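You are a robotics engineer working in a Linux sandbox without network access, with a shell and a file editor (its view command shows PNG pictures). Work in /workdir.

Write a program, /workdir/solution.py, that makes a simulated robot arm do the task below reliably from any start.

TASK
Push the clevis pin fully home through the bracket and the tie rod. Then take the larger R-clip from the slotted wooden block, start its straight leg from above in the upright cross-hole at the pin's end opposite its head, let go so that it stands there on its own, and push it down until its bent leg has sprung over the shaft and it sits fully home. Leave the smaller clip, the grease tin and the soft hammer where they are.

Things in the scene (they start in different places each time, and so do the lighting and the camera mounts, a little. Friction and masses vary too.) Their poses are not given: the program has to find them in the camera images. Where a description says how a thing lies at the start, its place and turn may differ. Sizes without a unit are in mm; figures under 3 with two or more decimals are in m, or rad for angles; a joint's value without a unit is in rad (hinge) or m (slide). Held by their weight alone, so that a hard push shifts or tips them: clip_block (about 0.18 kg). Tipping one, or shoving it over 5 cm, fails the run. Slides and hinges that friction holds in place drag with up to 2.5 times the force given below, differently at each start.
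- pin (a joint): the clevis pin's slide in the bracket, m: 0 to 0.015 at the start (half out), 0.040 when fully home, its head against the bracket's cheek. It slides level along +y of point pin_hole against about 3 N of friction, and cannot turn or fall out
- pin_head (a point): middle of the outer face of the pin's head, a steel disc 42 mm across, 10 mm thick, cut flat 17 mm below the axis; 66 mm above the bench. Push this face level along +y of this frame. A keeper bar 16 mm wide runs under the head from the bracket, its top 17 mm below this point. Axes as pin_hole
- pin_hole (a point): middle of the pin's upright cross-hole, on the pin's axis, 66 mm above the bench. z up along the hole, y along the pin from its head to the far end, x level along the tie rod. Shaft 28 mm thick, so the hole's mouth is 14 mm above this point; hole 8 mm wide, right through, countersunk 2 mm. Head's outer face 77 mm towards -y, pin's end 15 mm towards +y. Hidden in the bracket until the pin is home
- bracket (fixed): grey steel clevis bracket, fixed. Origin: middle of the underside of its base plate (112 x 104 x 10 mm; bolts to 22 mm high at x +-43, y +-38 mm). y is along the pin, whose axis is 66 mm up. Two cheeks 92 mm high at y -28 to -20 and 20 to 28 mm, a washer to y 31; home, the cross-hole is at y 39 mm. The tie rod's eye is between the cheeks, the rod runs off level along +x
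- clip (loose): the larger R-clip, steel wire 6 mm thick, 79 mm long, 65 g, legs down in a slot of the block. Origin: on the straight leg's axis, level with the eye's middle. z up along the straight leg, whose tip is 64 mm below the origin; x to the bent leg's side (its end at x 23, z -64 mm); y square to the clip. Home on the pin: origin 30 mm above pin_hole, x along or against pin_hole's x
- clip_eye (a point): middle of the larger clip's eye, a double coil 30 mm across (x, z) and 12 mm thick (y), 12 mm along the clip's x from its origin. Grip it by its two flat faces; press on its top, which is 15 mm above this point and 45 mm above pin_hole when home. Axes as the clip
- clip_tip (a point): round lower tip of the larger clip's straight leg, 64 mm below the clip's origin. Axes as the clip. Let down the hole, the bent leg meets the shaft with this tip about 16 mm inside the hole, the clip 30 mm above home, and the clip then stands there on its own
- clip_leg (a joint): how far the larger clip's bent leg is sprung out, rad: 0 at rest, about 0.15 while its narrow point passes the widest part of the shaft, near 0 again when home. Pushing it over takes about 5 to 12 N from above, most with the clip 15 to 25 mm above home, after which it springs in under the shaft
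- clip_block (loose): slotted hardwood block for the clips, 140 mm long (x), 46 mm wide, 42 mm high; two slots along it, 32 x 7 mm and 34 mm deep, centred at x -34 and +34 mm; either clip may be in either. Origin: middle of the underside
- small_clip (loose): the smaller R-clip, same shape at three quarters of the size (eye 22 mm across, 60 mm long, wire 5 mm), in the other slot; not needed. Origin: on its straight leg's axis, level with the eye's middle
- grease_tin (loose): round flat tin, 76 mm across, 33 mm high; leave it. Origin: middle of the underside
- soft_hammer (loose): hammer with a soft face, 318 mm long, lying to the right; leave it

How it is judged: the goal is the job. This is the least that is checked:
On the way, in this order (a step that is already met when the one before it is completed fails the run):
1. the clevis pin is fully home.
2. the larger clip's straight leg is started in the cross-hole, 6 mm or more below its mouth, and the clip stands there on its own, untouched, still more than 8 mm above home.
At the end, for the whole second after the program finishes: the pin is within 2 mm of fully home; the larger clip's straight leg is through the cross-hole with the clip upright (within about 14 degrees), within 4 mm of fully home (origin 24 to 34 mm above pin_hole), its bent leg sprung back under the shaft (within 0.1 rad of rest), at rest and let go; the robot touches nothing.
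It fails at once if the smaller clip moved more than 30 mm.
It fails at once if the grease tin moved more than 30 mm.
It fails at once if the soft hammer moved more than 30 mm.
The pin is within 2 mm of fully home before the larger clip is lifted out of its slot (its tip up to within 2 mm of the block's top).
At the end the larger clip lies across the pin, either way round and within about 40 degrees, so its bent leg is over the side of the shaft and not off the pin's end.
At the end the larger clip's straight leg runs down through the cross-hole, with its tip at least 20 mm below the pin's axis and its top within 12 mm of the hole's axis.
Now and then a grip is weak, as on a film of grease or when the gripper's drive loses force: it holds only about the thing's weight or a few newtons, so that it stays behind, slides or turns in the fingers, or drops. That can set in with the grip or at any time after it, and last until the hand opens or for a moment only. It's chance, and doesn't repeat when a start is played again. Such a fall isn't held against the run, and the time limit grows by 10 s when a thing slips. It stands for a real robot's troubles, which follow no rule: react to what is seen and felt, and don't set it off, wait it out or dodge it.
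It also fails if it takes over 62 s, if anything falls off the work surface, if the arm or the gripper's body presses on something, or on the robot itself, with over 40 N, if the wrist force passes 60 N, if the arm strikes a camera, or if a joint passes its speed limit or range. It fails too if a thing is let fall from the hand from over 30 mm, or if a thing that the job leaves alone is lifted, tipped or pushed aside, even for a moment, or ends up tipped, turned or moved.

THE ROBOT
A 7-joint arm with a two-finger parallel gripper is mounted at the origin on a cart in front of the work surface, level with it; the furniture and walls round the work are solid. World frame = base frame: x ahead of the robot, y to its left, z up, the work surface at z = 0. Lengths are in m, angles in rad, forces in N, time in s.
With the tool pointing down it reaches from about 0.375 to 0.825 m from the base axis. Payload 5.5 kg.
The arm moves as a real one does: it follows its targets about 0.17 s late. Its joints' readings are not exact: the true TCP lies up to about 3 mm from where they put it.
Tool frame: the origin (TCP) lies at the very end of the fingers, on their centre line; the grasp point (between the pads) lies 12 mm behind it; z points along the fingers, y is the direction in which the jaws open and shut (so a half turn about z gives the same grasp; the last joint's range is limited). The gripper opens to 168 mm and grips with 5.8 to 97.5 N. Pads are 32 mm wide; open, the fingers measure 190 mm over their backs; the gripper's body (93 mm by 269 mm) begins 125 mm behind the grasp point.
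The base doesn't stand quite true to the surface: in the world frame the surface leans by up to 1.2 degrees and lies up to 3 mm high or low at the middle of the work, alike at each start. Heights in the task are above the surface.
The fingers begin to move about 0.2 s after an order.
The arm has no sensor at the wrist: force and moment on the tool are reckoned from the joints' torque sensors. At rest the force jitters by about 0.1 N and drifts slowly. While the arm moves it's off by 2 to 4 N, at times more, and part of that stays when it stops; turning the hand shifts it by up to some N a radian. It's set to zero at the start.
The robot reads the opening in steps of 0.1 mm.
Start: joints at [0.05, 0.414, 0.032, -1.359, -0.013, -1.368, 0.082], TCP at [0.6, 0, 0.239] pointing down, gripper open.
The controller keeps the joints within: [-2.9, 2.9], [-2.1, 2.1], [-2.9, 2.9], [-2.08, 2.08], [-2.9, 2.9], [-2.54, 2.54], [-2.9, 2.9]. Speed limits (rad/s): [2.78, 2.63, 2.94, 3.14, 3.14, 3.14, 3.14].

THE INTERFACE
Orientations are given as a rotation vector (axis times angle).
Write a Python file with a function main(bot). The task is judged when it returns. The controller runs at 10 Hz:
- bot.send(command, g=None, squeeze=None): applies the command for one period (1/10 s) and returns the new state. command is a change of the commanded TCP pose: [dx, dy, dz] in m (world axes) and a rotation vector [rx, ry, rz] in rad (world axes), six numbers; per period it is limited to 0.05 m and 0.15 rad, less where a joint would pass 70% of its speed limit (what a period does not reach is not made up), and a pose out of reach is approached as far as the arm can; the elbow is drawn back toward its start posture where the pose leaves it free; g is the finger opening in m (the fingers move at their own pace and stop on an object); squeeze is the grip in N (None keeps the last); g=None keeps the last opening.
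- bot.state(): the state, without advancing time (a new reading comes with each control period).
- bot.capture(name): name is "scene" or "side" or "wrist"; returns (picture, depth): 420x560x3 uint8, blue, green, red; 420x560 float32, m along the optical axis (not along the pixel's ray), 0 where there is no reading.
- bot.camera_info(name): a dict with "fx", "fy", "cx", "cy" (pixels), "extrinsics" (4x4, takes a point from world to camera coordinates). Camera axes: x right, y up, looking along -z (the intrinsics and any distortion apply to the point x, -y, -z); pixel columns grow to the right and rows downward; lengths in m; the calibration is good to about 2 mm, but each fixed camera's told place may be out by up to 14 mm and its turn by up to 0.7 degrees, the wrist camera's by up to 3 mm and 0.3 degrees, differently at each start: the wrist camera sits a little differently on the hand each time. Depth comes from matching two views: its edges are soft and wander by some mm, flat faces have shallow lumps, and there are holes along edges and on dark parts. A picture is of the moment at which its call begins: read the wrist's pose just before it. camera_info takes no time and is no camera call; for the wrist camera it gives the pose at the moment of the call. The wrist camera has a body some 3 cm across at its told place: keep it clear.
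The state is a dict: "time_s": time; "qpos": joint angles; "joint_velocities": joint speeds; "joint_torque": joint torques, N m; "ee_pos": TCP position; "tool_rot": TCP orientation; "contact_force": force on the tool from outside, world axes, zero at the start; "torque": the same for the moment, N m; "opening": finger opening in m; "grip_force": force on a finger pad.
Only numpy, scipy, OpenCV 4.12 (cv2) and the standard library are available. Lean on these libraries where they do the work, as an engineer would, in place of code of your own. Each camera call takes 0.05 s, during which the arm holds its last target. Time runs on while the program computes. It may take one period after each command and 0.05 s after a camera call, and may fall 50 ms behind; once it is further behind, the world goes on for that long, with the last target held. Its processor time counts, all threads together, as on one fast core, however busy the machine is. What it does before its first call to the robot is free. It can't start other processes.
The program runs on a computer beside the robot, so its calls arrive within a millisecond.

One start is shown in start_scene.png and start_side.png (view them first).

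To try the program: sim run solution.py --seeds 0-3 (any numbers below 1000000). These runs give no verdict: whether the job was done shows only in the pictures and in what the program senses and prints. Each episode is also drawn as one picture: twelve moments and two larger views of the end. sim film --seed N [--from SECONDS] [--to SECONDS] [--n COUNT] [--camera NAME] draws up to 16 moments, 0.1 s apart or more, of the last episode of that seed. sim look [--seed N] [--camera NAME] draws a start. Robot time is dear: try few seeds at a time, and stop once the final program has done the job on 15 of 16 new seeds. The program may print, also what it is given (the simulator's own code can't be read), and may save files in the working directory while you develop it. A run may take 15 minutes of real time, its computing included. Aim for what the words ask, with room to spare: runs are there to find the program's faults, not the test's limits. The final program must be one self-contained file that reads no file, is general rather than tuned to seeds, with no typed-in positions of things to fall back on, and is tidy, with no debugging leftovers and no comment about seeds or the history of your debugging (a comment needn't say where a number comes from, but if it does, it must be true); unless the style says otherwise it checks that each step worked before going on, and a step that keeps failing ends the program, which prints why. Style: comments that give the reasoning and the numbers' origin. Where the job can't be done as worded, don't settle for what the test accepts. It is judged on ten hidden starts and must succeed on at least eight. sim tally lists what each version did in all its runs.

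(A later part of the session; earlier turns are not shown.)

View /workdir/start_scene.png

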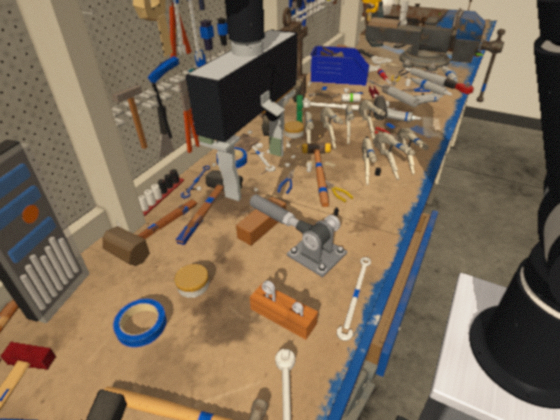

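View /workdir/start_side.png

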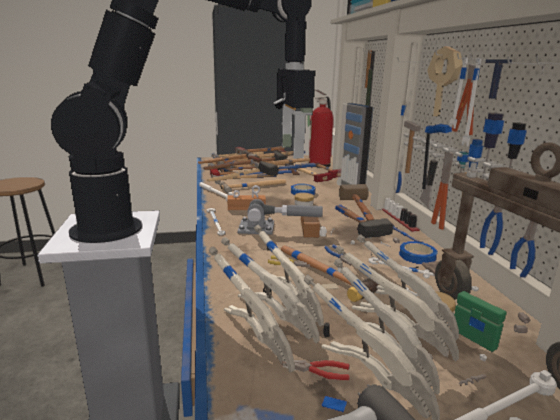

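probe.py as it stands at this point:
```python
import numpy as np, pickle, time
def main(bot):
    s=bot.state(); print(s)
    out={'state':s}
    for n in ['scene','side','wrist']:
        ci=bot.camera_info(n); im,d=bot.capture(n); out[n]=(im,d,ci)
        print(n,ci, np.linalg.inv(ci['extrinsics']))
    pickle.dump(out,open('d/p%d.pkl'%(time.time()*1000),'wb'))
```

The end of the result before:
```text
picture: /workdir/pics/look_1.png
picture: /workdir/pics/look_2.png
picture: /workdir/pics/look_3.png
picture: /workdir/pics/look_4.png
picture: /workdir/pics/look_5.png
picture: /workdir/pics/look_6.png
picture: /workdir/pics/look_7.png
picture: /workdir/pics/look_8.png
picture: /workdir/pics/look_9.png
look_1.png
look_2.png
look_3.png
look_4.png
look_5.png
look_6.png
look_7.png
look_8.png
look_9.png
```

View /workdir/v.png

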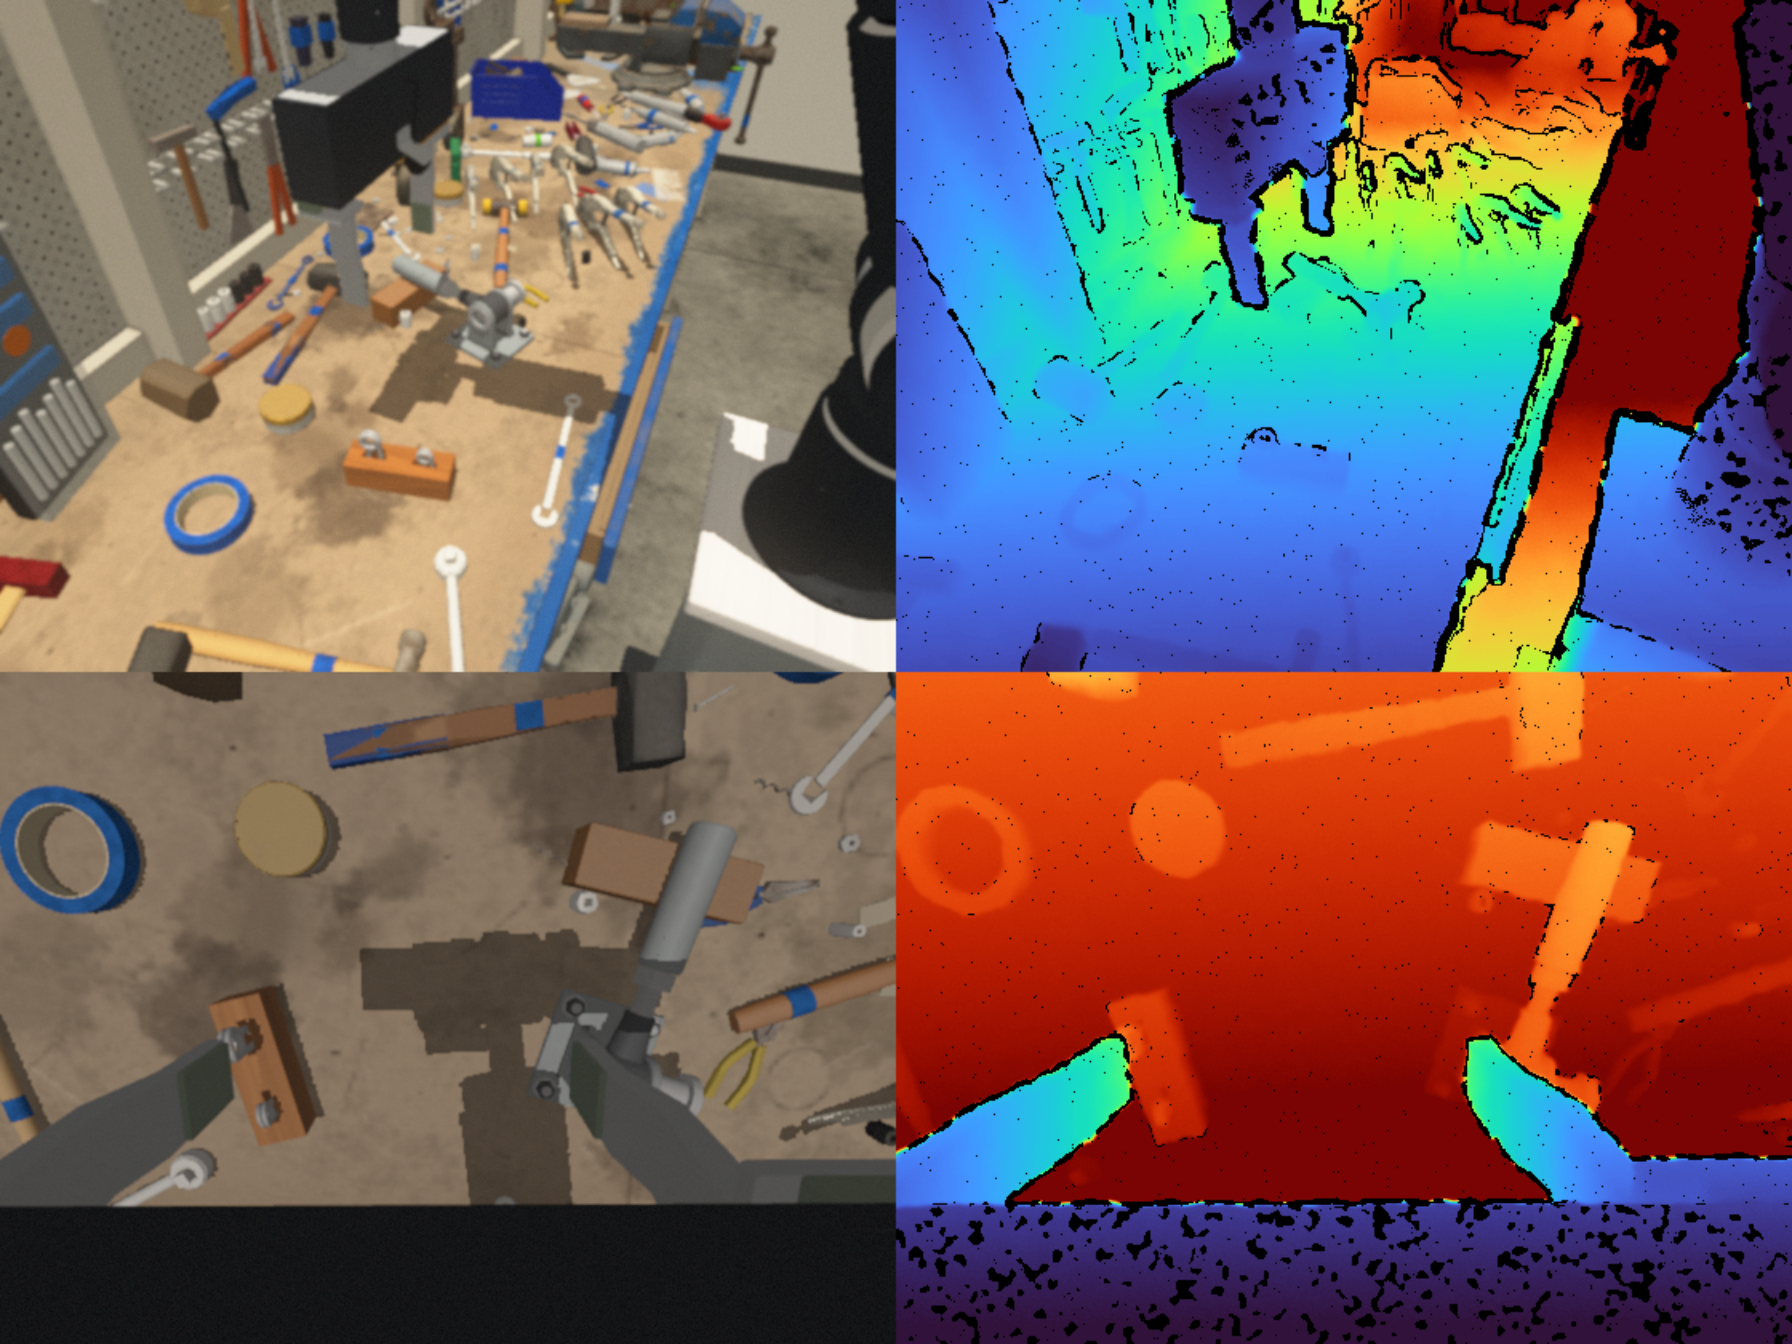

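```bash
cd /workdir; python3 -c "
import cv2,numpy as np
I=[cv2.imread('pics/look_%d.png'%i) for i in range(1,10)]
print([i.shape for i in I])
I=[cv2.resize(i,(640,480)) for i in I]
cv2.imwrite('v.png',np.vstack([np.hstack(I[k:k+3]) for k in (0,3,6)]))"
```

View /workdir/v.png

```text
[(420, 560, 3), (420, 560, 3), (420, 560, 3), (420, 560, 3), (420, 560, 3), (420, 560, 3), (420, 560, 3), (420, 560, 3), (420, 560, 3)]
```

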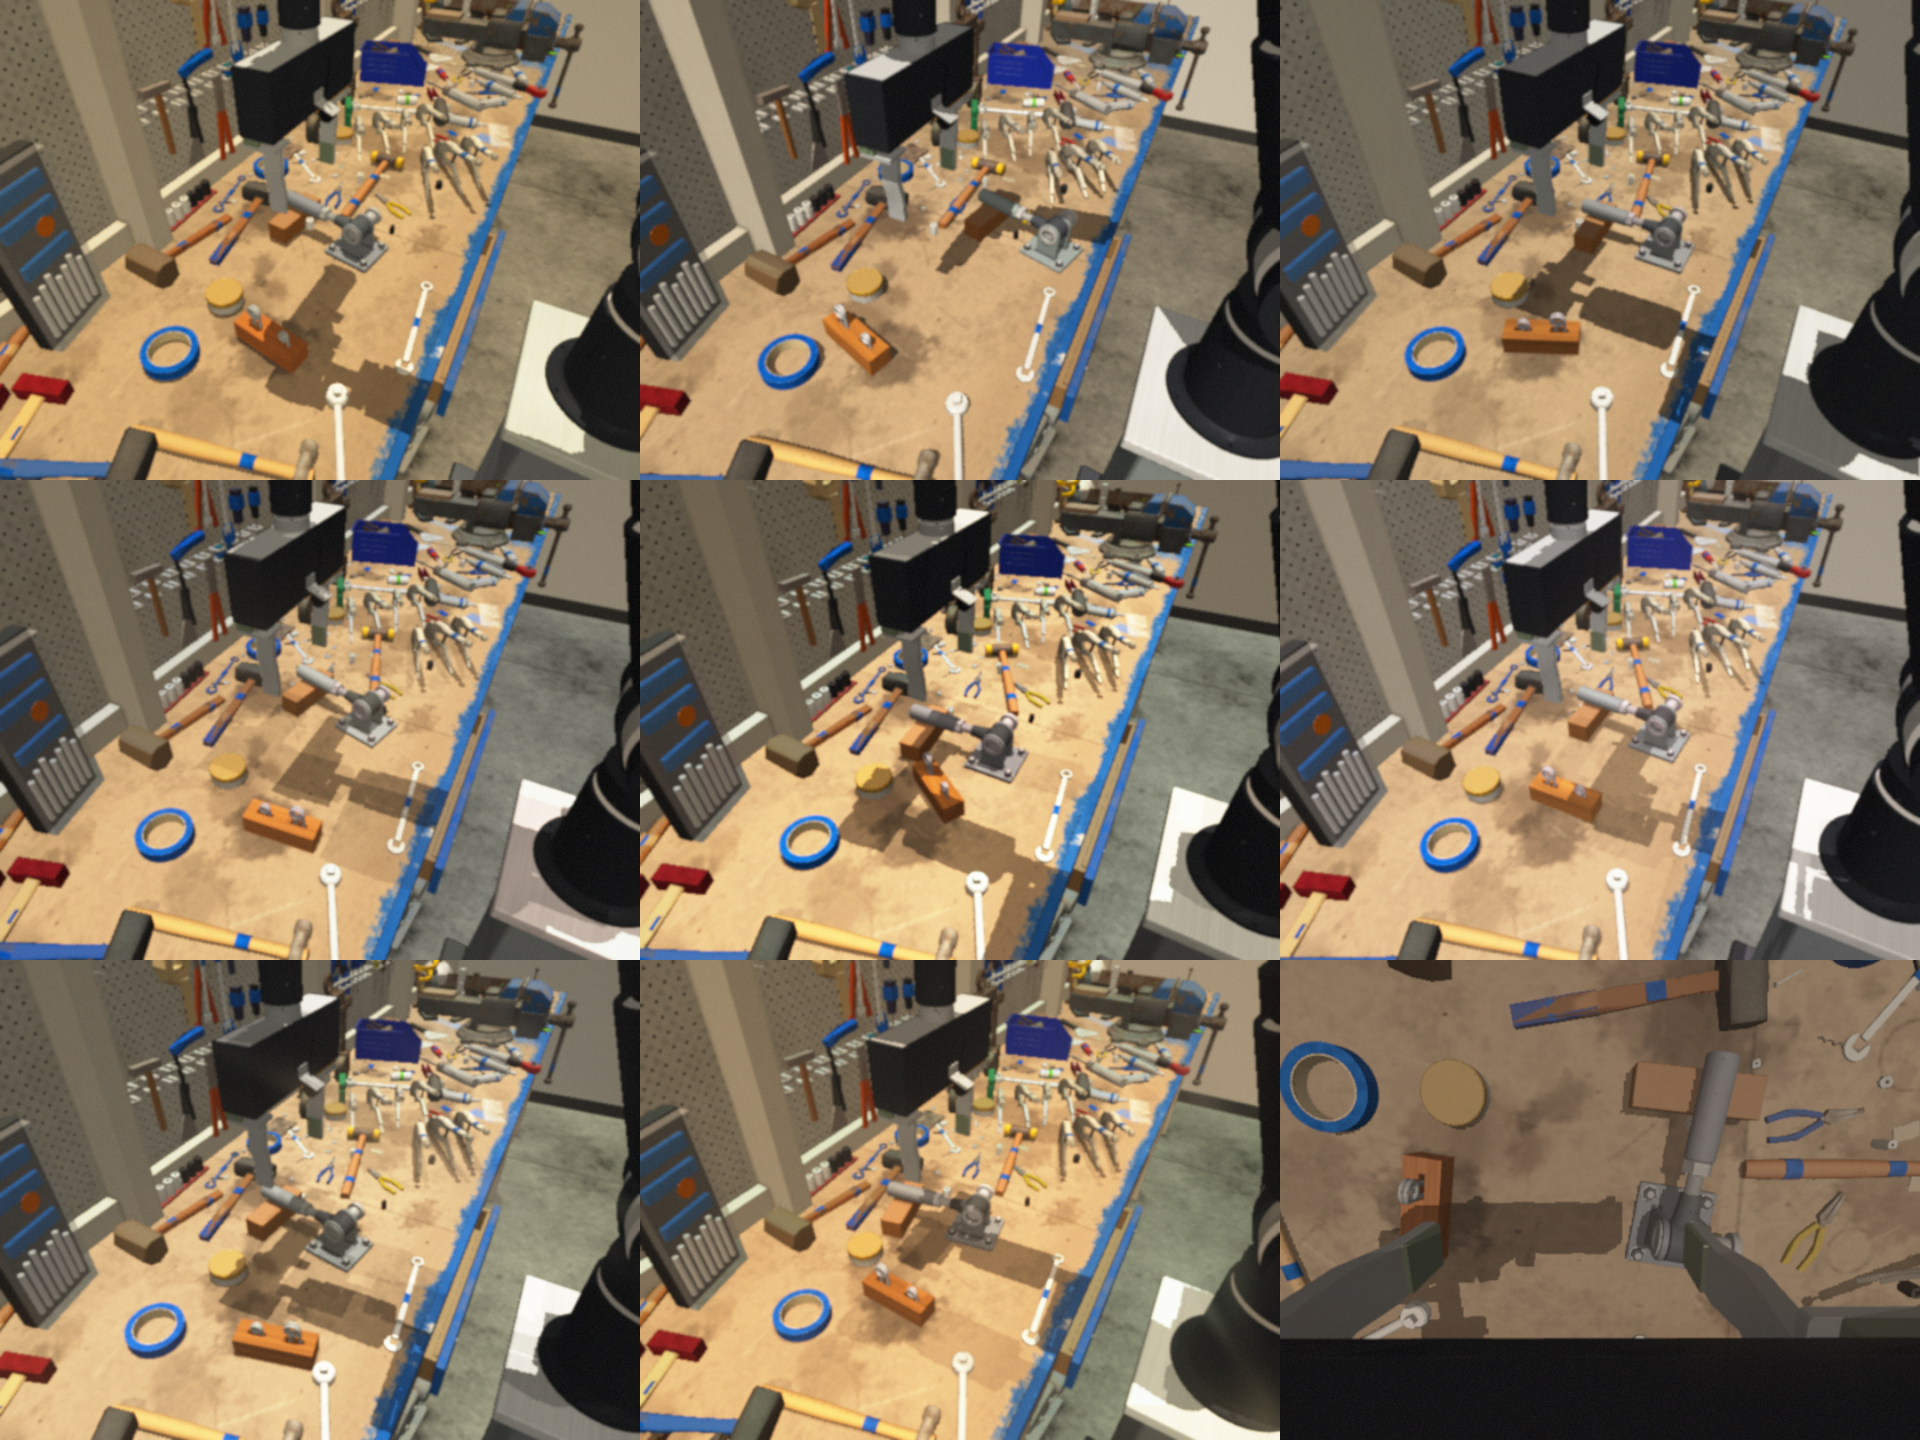

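```bash
cd /workdir; cat > u.py <<'E'
import pickle,glob,cv2,numpy as np
def cloud(d,ci):
    v,u=np.mgrid[:d.shape[0],:d.shape[1]]
    P=np.stack([(u-ci['cx'])/ci['fx']*d,-(v-ci['cy'])/ci['fy']*d,-d],-1)
    T=np.linalg.inv(ci['extrinsics']); return P@T[:3,:3].T+T[:3,3]
def hmap(P,x0,x1,y0,y1,r):
    H=np.full((int((x1-x0)/r),int((y1-y0)/r)),-1.)
    i=((x1-P[:,0])/r).astype(int); j=((y1-P[:,1])/r).astype(int)
    k=(i>=0)&(i<H.shape[0])&(j>=0)&(j<H.shape[1])
    np.maximum.at(H,(i[k],j[k]),P[k,2]); return H
def col(H,lo,hi):
    c=cv2.applyColorMap((np.clip((H-lo)/(hi-lo),0,1)*255).astype('uint8'),cv2.COLORMAP_TURBO); c[H<-.5]=0; return c
E
python3 -c "
from u import *
o=pickle.load(open(sorted(glob.glob('d/p*.pkl'))[-1],'rb'))
R=[]
for n in ['scene','wrist']:
    im,d,ci=o[n]; P=cloud(d,ci)[d>0]; P=P[P[:,2]<.15]
    R.append(col(hmap(P,.3,.85,-.45,.45,.003),-.02,.11))
cv2.imwrite('v.png',cv2.resize(np.vstack(R),None,fx=4,fy=4,interpolation=0))"
cat > probe.py <<'E'
import numpy as np, pickle, time
from scipy.spatial.transform import Rotation as Ro
def main(bot):
    s=bot.state(); cur=s['ee_pos'].copy(); out=[]; log=[]
    def go(p,g=None,n=12,w=6):
        nonlocal cur
        p=np.array(p); a=cur.copy()
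        for k in range(1,n+w+1):
            t=min(1,k/n); q=a+(p-a)*t*t*(3-2*t)
            s=bot.send(list(q-cur)+[0,0,0],g=g); cur=q
            print(round(s['time_s'],2),np.round((s['ee_pos']-cur)*1e3,1),np.round(s['contact_force'],1),s['opening'])
    def cap():
        s=bot.state(); ci=bot.camera_info('wrist'); im,d=bot.capture('wrist'); out.append((im,d,ci,s))
    go([.45,0,.25]); cap()
    go([.46,-.12,.13]); cap()
    go([.46,-.12,.13],g=0,n=10); cap()
    go([.50,.16,.11],g=.08); cap()
    go([.43,.10,.11],g=.08); cap()
    pickle.dump(out,open('d/a.pkl','wb'))
E
sim run probe.py --seeds 0
```

View /workdir/v.png

```text
seed 0: ran (10.35 s)
  peaks (forces smoothed over 0.04 s; joint_speed as a share of its limit): {'wrist_N': 2.07, 'joint_speed': 0.24}
  printed:
    0.1 [ 3.   0.  -0.2] [ 0.1 -0.  -0.4] 0.16762
    0.2 [10.7 -0.   0.1] [ 0.1  0.2 -0.3] 0.16762
    0.3 [17.5 -0.5 -0.7] [ 0.3 -1.8  0.1] 0.16762
    0.4 [22.1 -0.8 -1.7] [ 1.3 -0.4 -0.1] 0.16762
    0.5 [25.7 -0.9 -1.6] [ 1.1 -0.4 -1. ] 0.16762
    0.6 [28.3 -0.8 -1.2] [ 1.  -0.3 -0.9] 0.16762
    0.7 [29.1 -0.7 -1.1] [-0.   0.4 -1.2] 0.16762
    0.8 [28.2 -0.7 -0.8] [ 0.3  0.7 -0.6] 0.16762
    0.9 [25.6 -0.7 -0.4] [ 0.4  0.9 -1.2] 0.16762
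    1.0 [21.4 -0.7  0.2] [-0.2  0.7 -0.9] 0.16762
    1.1 [15.7 -0.6  0.8] [-0.6  0.1 -0.8] 0.16762
    1.2 [ 8.5 -0.3  1.4] [ 0.1  1.  -0.7] 0.16762
    1.3 [ 3.  -0.2  1.5] [-1.1 -0.2  0.9] 0.16762
    1.4 [ 1.2 -0.   1.1] [-0.1  0.9 -1. ] 0.16762
    1.5 [ 1.  -0.1  1. ] [ 0.3  0.9 -0.4] 0.16762
    1.6 [ 0.8 -0.2  1. ] [ 0.2  1.  -0.4] 0.16762
    1.7 [ 0.6 -0.2  1.1] [ 0.4  0.9 -0.5] 0.16762
    1.8 [ 0.5 -0.2  1.1] [ 0.8  0.9 -0.8] 0.16762
    1.95 [0.1 2.2 3.4] [ 0.6  1.5 -0.9] 0.16762
    2.05 [0.4 8.  8.8] [ 0.7  1.6 -0.5] 0.16762
    2.15 [ 0.1 15.2 14.1] [-0.8  2.9 -0.3] 0.16762
    2.25 [-0.5 19.7 18.2] [-1.5  1.6  1. ] 0.16762
    2.35 [-1.  21.9 21.1] [-0.1  0.2 -1.3] 0.16762
    2.45 [-1.5 22.9 22.8] [-0.6  1.5  0.3] 0.16762
    2.55 [-1.7 23.2 23.3] [0.1 0.8 0. ] 0.16762
    2.65 [-1.9 22.5 22.6] [-0.4  0.6 -0.7] 0.16762
    2.75 [-2.  20.3 20.4] [-0.8  0.2  0. ] 0.16762
    2.85 [-2.1 16.8 17. ] [-0.6 -0.6 -0.8] 0.16762
    2.95 [-1.9 12.  12.2] [-0.1  0.5  0.5] 0.16762
    3.05 [-1.3  6.1  6.3] [ 1.6  0.3 -1.7] 0.16762
    3.15 [-0.7  1.6  1.9] [-0.4 -0.9 -1.7] 0.16762
    3.25 [-0.2 -0.1  0.8] [-0.4 -0.1  0.4] 0.16762
    3.35 [ 0.1 -0.3  0.7] [-0.8  0.4  0.5] 0.16762
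    3.45 [-0.  -0.5  0.6] [-1.2  0.5  0.4] 0.16762
    3.55 [-0.2 -0.9  0.5] [-1.7  1.1  0.2] 0.16762
    3.65 [-0.2 -0.6  0.3] [-1.4  0.8 -0.4] 0.16762
    3.8 [0.1 0.2 0.1] [-1.3  0.5 -0.6] 0.16762
    3.9 [ 0.1  0.4 -0.1] [-1.2  0.1 -0.5] 0.16762
    4.0 [ 0.1  0.5 -0.2] [-1.6  0.8 -0.5] 0.154135
    4.1 [ 0.   0.3 -0.2] [-1.5  0.8 -0.5] 0.133255
    4.2 [0.1 0.2 0. ] [-1.3  1.2 -0.5] 0.111505
    4.3 [0.2 0.1 0.3] [-0.6  0.8 -1. ] 0.08961
    4.4 [0.2 0.  0.4] [-1.2  0.7 -1.4] 0.067715
    4.5 [0.2 0.  0.5] [-0.9  0.6 -1.3] 0.04582
    4.6 [ 0.2 -0.   0.5] [-1.   0.7 -1.3] 0.023925000000000002
    4.7 [ 0.2 -0.   0.5] [-1.1  0.8 -1.2] 0.00464
    4.8 [ 0.2 -0.   0.5] [-1.1  0.7 -1.3] 0.00058
    4.9 [ 0.2 -0.   0.5] [-1.4  0.7 -1.4] 0.000435
    5.0 [ 0.5 -0.1  0.5] [-1.3  0.8 -1.5] 0.000435
    5.1 [ 0.4 -0.1  0.5] [-1.3  0.8 -1.5] 0.000435
    5.2 [ 0.4 -0.1  0.5] [-1.4  0.7 -1.5] 0.000435
    5.3 [ 0.4 -0.1  0.5] [-1.3  0.8 -1.5] 0.000435
    5.45 [-0.4 -5.5  0.9] [-1.2  0.4 -1.2] 0.000435
    5.55 [ -2.8 -19.6   1.7] [-1.  -1.1 -0.7] 0.000435
    5.65 [ -4.8 -33.7   2.6] [-1.6 -2.8 -0.3] 0.014065
    5.75 [ -6.  -43.8   3.3] [-0.7 -0.9  0. ] 0.034945
    5.85 [ -6.7 -51.1   4.1] [-0.5 -0.6 -0.9] 0.056695
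    5.95 [ -6.8 -55.4   4.9] [-0.3 -0.8 -1.2] 0.075545
    6.05 [ -7.3 -56.6   6.2] [-0.5 -0.2 -0.2] 0.07946
    6.15 [ -9.  -55.    5.7] [-0.3  1.   0.1] 0.079895
    6.25 [ -8.2 -50.1   5.4] [-0.9  1.1 -0.5] 0.08004
    6.35 [ -6.4 -41.7   4.7] [-0.3  0.5 -0.1] 0.08004
    6.45 [ -4.  -30.1   3.7] [-0.7  1.6 -0.5] 0.08004
    6.55 [ -1.2 -15.2   2.4] [-0.8  1.9 -0.8] 0.08004
    6.65 [-0.3 -4.2  1.4] [-0.3  1.7 -0.7] 0.08004
    6.75 [ 0.1 -0.5  0.8] [-0.8  1.2 -0.8] 0.08004
    6.85 [0.2 0.6 0.7] [-1.5  0.8 -1.6] 0.08004
    6.95 [ 0.6 -0.1  0.8] [-1.7  0.5 -0.5] 0.08004
    7.05 [ 1.  -1.2  0.9] [-1.5 -0.2 -1.2] 0.08004
    7.15 [ 0.8 -0.9  0.8] [-1.7  0.6 -0.6] 0.08004
    7.3 [1.8 0.8 0.5] [-0.4  0.6 -1.3] 0.08004
    7.4 [5.4 4.  0.6] [-0.4  0.4 -1.1] 0.08004
    7.5 [ 8.5  6.8 -0.1] [1.9 2.1 0.1] 0.08004
    7.6 [ 9.3  8.2 -1.1] [ 1.4  1.4 -1.5] 0.08004
    7.7 [11.2  9.6 -0.6] [ 0.6  1.6 -1.5] 0.08004
    7.8 [12.8 10.7  0.4] [ 0.1  1.1 -0.7] 0.08004
    7.9 [13.5 11.2  0.9] [ 0.6  1.4 -0.4] 0.08004
    8.0 [13.2 10.9  0.9] [-0.5  1.   0. ] 0.08004
    8.1 [12.1  9.9  0.8] [ 0.4  1.5 -0.7] 0.08004
    8.2 [10.2  8.3  0.8] [-0.5  0.3  0.1] 0.08004
    8.3 [7.6 6.1 0.8] [-0.9  0.5  0.1] 0.08004
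    8.4 [4.2 3.2 0.8] [-1.6  0.9 -0.4] 0.08004
    8.5 [1.6 0.9 0.8] [ 0.3  0.8 -0.5] 0.08004
    8.6 [0.8 0.3 0.7] [ 0.2  0.8 -1. ] 0.08004
    8.7 [0.7 0.3 0.8] [ 0.1  1.  -0.6] 0.08004
    8.8 [0.6 0.2 0.8] [ 0.4  1.  -0.7] 0.08004
    8.9 [0.4 0.1 0.8] [ 0.2  1.1 -0.8] 0.08004
    9.0 [ 0.2 -0.   0.9] [-0.1  0.7 -0.5] 0.08004
seed 0 drawn, picture: /workdir/pics/film_2_0.png
1 run
```

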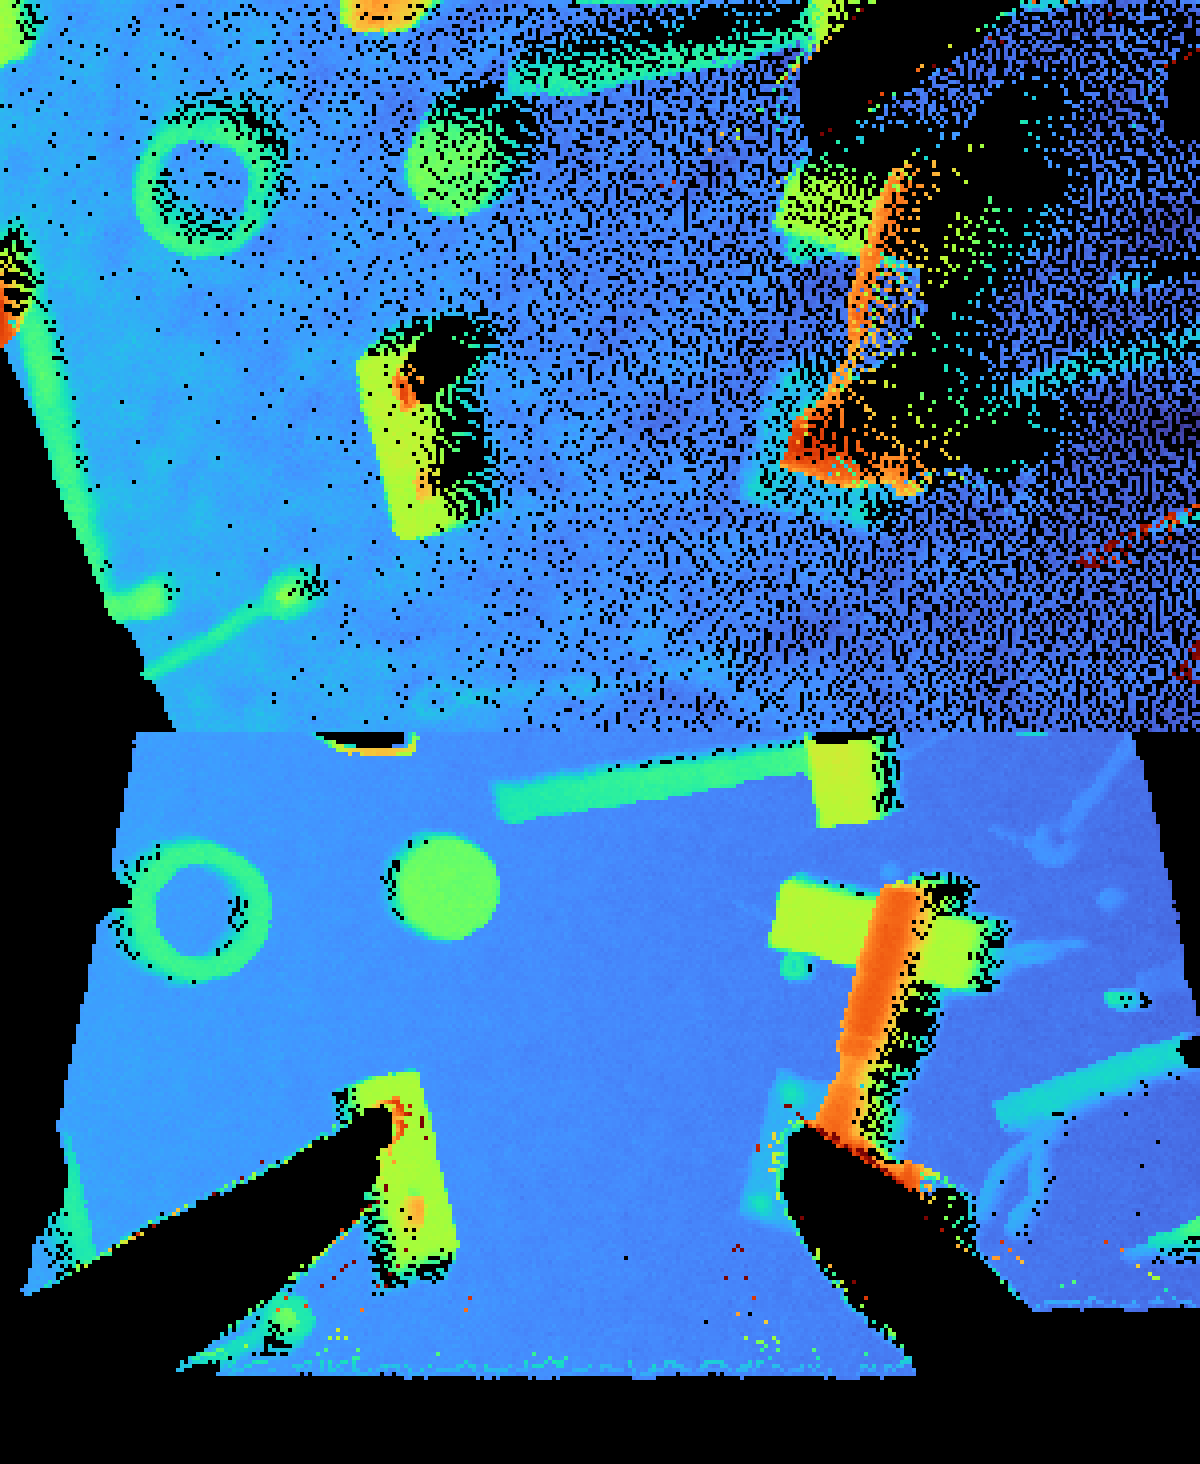

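```bash
cd /workdir; python3 -c "
from u import *
o=pickle.load(open('d/a.pkl','rb'))
R=[]
for im,d,ci,s in o:
    P=cloud(d,ci); z=P[...,2].copy(); z[d==0]=-1
    R.append(np.hstack([im,col(z,-.01,.12)]))
cv2.imwrite('v.png',cv2.resize(np.vstack([R[0],R[1],R[3]]),None,fx=1.5,fy=1.5))
def crop(k,u,v,w=90):
    a=R[k]; return cv2.resize(np.hstack([cv2.convertScaleAbs(a[v-w:v+w,u-w:u+w],alpha=1.5),a[v-w:v+w,560+u-w:560+u+w]]),None,fx=4,fy=4,interpolation=cv2.INTER_CUBIC)
cv2.imwrite('v2.png',np.vstack([crop(2,290,200),crop(3,260,190)]))
"
```

View /workdir/v.png

View /workdir/v2.png

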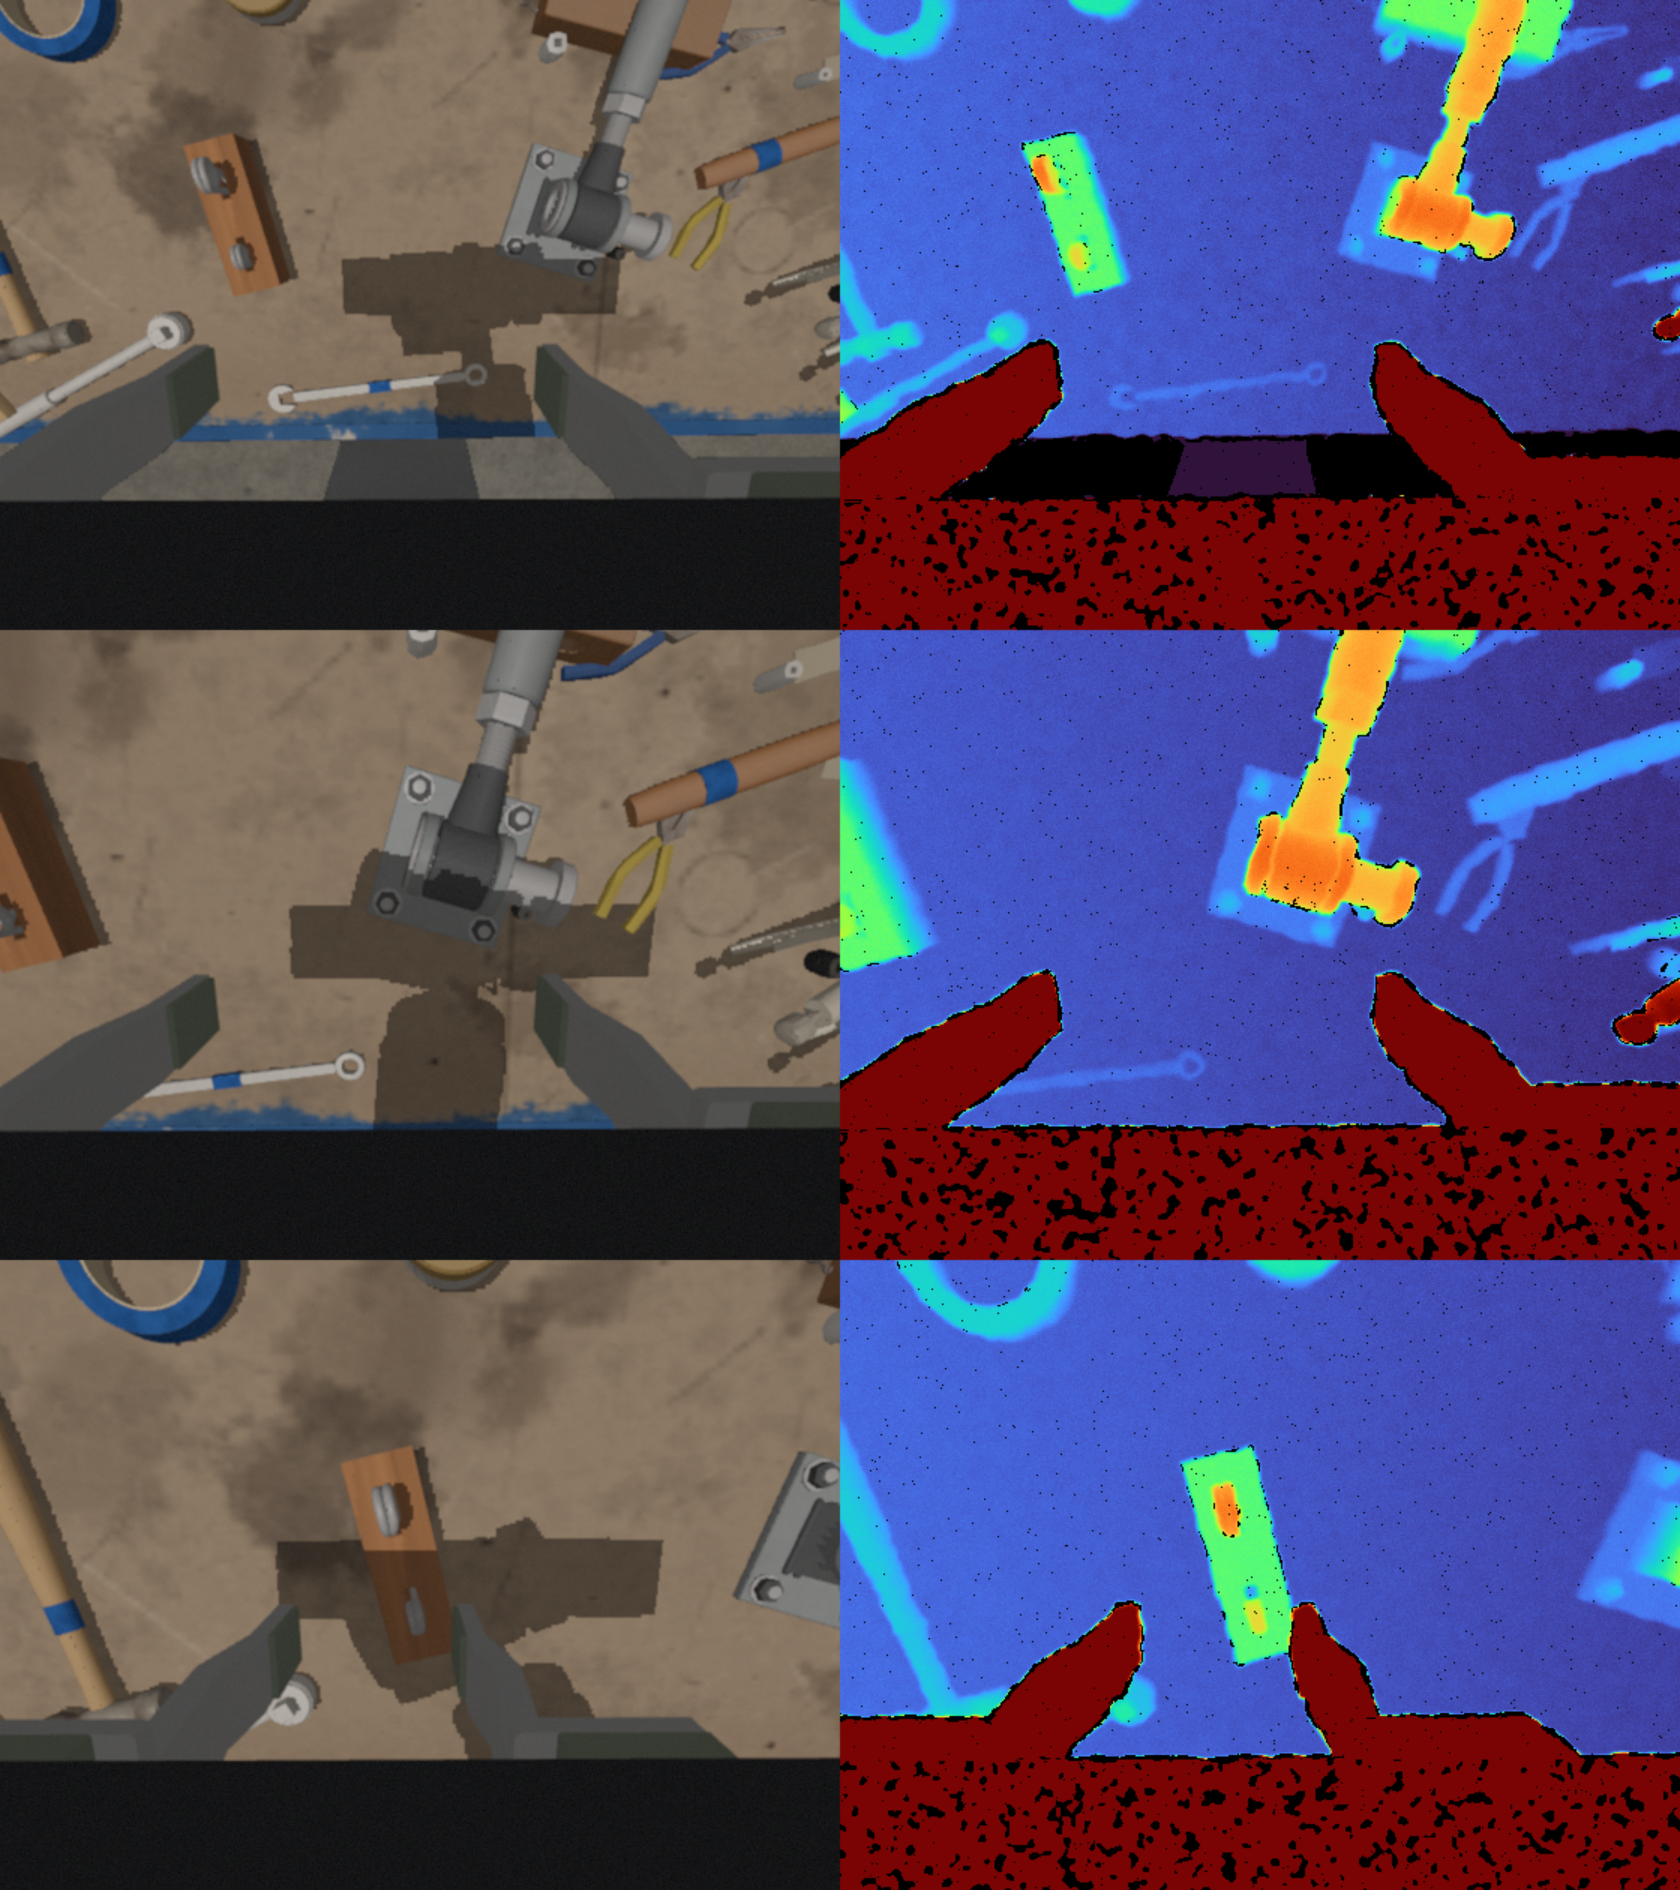

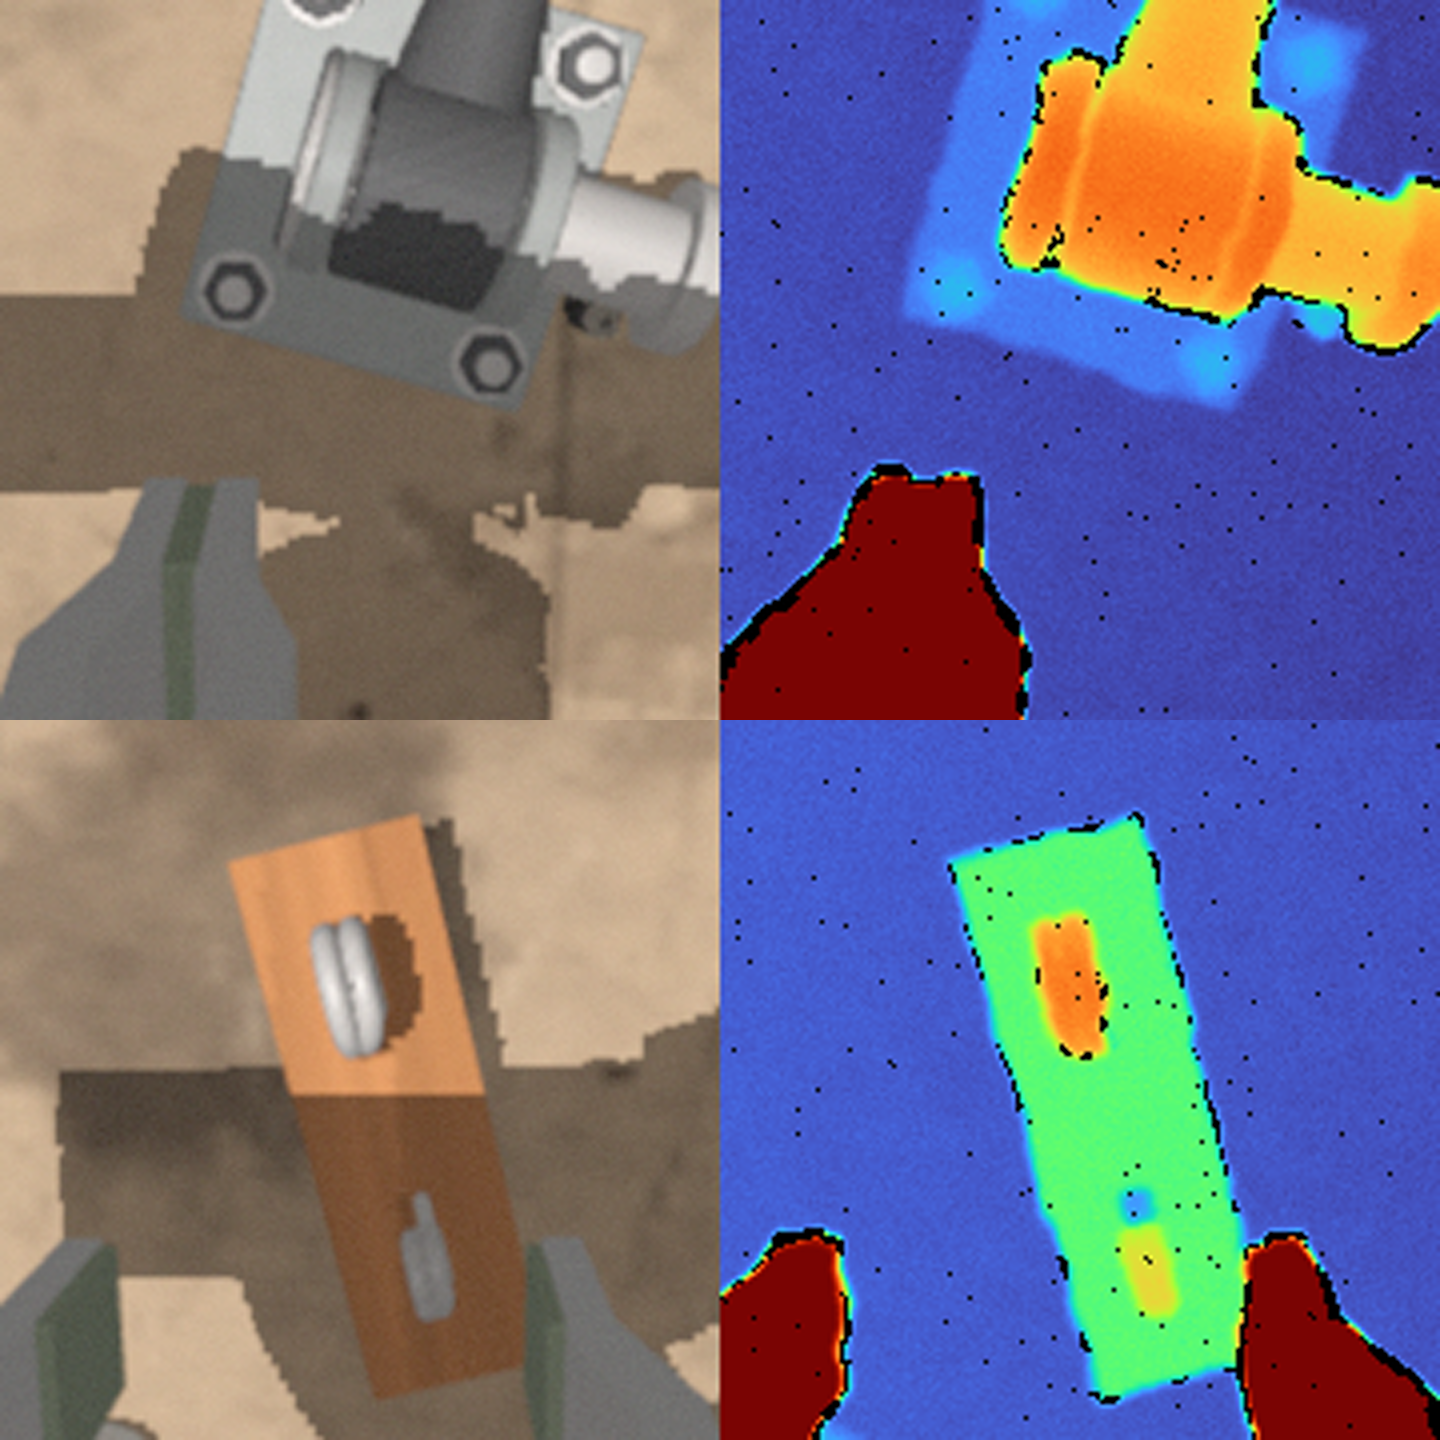

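```bash
cd /workdir; cat > t1.py <<'E'
from u import *
from scipy.spatial.transform import Rotation as Ro
np.set_printoptions(precision=4,suppress=True,linewidth=150)
o=pickle.load(open('d/a.pkl','rb'))
for im,d,ci,s in o:
    T=np.eye(4);T[:3,:3]=Ro.from_rotvec(s['tool_rot']).as_matrix();T[:3,3]=s['ee_pos']
    X=np.linalg.inv(T)@np.linalg.inv(ci['extrinsics']); 
    P=cloud(d,ci)[d>0]; Q=P[abs(P[:,2])<.015]
    for t in (.005,.003,.002,.002):
        c=np.linalg.lstsq(np.c_[Q[:,:2],np.ones(len(Q))],Q[:,2],rcond=None)[0]; r=P[:,2]-P[:,:2]@c[:2]-c[2]; Q=P[abs(r)<t]
    print(X[:3,3],Ro.from_matrix(X[:3,:3]).as_rotvec(),'plane',c,c@[.5,0,1],r[abs(r)<.002].std())
im,d,ci,s=o[2]
T=np.eye(4);T[:3,:3]=Ro.from_rotvec(s['tool_rot']).as_matrix();T[:3,3]=s['ee_pos']
P=(cloud(d,ci)[d>0]-T[:3,3])@T[:3,:3]
P=P[(P[:,2]<.01)&(P[:,0]>-.03)]
for z in np.arange(.005,-.15,-.005):
    q=P[(abs(P[:,2]-z)<.0025)&(P[:,0]>0.005)]
    if len(q)>5: print(round(z,3),np.percentile(q[:,1],[2,98]),np.median(q[:,0]),len(q))
allP=[]
for k in (0,1,2):
    im,d,ci,s=o[k]; P=cloud(d,ci)[d>0]; P[:,2]-=P[:,:2]@c[:2]+c[2]; P=P[P[:,2]<.125]; allP.append(P)
P=np.vstack(allP)
a=np.radians(-17); R=Ro.from_euler('z',a).as_matrix(); Q=(P-[.507,-.189,0])@R
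H=hmap(Q,-.08,.28,-.12,.12,.0015); c=cv2.resize(col(H,0,.1),None,fx=5,fy=5,interpolation=0)
for x in np.arange(-.08,.28,.02): cv2.line(c,(0,int((.28-x)/.0003)),(20,int((.28-x)/.0003)),(255,255,255)); cv2.putText(c,'%d'%round(x*1e3),(22,int((.28-x)/.0003)),0,.4,(255,255,255))
cv2.line(c,(400,0),(400,1200),(255,255,255));cv2.line(c,(0,933),(800,933),(255,255,255))
cv2.imwrite('v.png',c)
for x in np.arange(-.03,.24,.01):
    q=Q[(abs(Q[:,0]-x)<.002)&(abs(Q[:,1])<.004)]; print(round(x,2),np.percentile(q[:,2],80).round(4),end='; ')
E
python3 t1.py
```

View /workdir/v.png

```text
[ 0.0841  0.0213 -0.2377] [2.0954 2.0937 0.2518] plane [-0.0015  0.0128  0.0026] 0.0019007963543015765 0.0008678927372460527
[ 0.0841  0.0213 -0.2376] [2.0954 2.0937 0.2518] plane [-0.0019  0.0129  0.0028] 0.0018670014323228941 0.0007767608224609012
[ 0.0841  0.0213 -0.2377] [2.0954 2.0937 0.2518] plane [-0.0019  0.0128  0.0028] 0.0018589840602790378 0.0007754679383675904
[ 0.0841  0.0213 -0.2377] [2.0954 2.0937 0.2518] plane [-0.0013  0.0128  0.0015] 0.0008932433110738784 0.0007591459966408971
[ 0.0841  0.0213 -0.2377] [2.0955 2.0937 0.2518] plane [-0.0015  0.0129  0.0018] 0.0010374052866393506 0.0007596374592606117
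0.0 [-0.009   0.0089] 0.012013254185221527 12
-0.005 [-0.0118  0.0099] 0.012480196810553179 22
-0.01 [-0.0097  0.0107] 0.013479791764656034 41
-0.015 [-0.0107  0.0109] 0.013314431073073682 57
-0.02 [-0.0111  0.0104] 0.01335574958452737 65
-0.025 [-0.0091  0.0107] 0.013653937288061687 63
-0.03 [-0.0138  0.0109] 0.013755788405763011 65
-0.035 [-0.0097  0.012 ] 0.013968042248594291 74
-0.04 [-0.0077  0.0113] 0.014098640527731469 76
-0.045 [-0.0109  0.0108] 0.013194094568637517 149
-0.05 [-0.0132  0.0124] 0.013469855473492985 136
-0.055 [-0.0112  0.0131] 0.014190443005183427 107
-0.06 [-0.0162  0.014 ] 0.014033301711521787 156
-0.065 [-0.0132  0.0156] 0.013816388951517437 170
-0.07 [-0.0154  0.0169] 0.013709433252686561 181
-0.075 [-0.0169  0.0189] 0.01385090560349421 212
-0.08 [-0.0183  0.0186] 0.013792137667652162 198
-0.085 [-0.0174  0.0186] 0.013945641678552534 187
-0.09 [-0.0162  0.0182] 0.013889932431427412 204
-0.095 [-0.0167  0.0188] 0.013819619582670464 192
-0.1 [-0.0171  0.0184] 0.013963438333925873 235
-0.105 [-0.0165  0.018 ] 0.014042175463504608 275
-0.11 [-0.0472  0.0279] 0.013881802087242521 307
-0.115 [-0.0615  0.034 ] 0.014210546837181192 201
-0.12 [-0.0507  0.0542] 0.0150876253953999 115
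-0.125 [-0.0732  0.1204] 0.016151353343986367 112
-0.13 [-0.0586  0.1146] 0.020867005404688315 181
-0.135 [-0.0475  0.1096] 0.02405364492053046 430
-0.14 [-0.0434  0.0467] 0.025582551405312563 2157
-0.145 [-0.0439  0.0471] 0.025581216722935323 2497
-0.03 0.0128; -0.02 0.0201; -0.01 0.078; 0.0 0.0899; 0.01 0.0925; 0.02 0.0916; 0.03 0.0863; 0.04 0.0498; 0.05 0.0196; 0.06 0.0163; 0.07 0.007; 0.08 0.0085; 0.09 0.0013; 0.1 0.0015; 0.11 0.0069; 0.12 0.0267; 0.13 0.0216; 0.14 0.0369; 0.15 0.0352; 0.16 0.0498; 0.17 0.0513; 0.18 0.0543; 0.19 0.0532; 0.2 0.0504; 
Traceback (most recent call last):
  File "/workdir/t1.py", line 29, in <module>
    q=Q[(abs(Q[:,0]-x)<.002)&(abs(Q[:,1])<.004)]; print(round(x,2),np.percentile(q[:,2],80).round(4),end='; ')
                                                                   ~~~~~~~~~~~~~^^^^^^^^^^^
IndexError: index -1 is out of bounds for axis 0 with size 0
```

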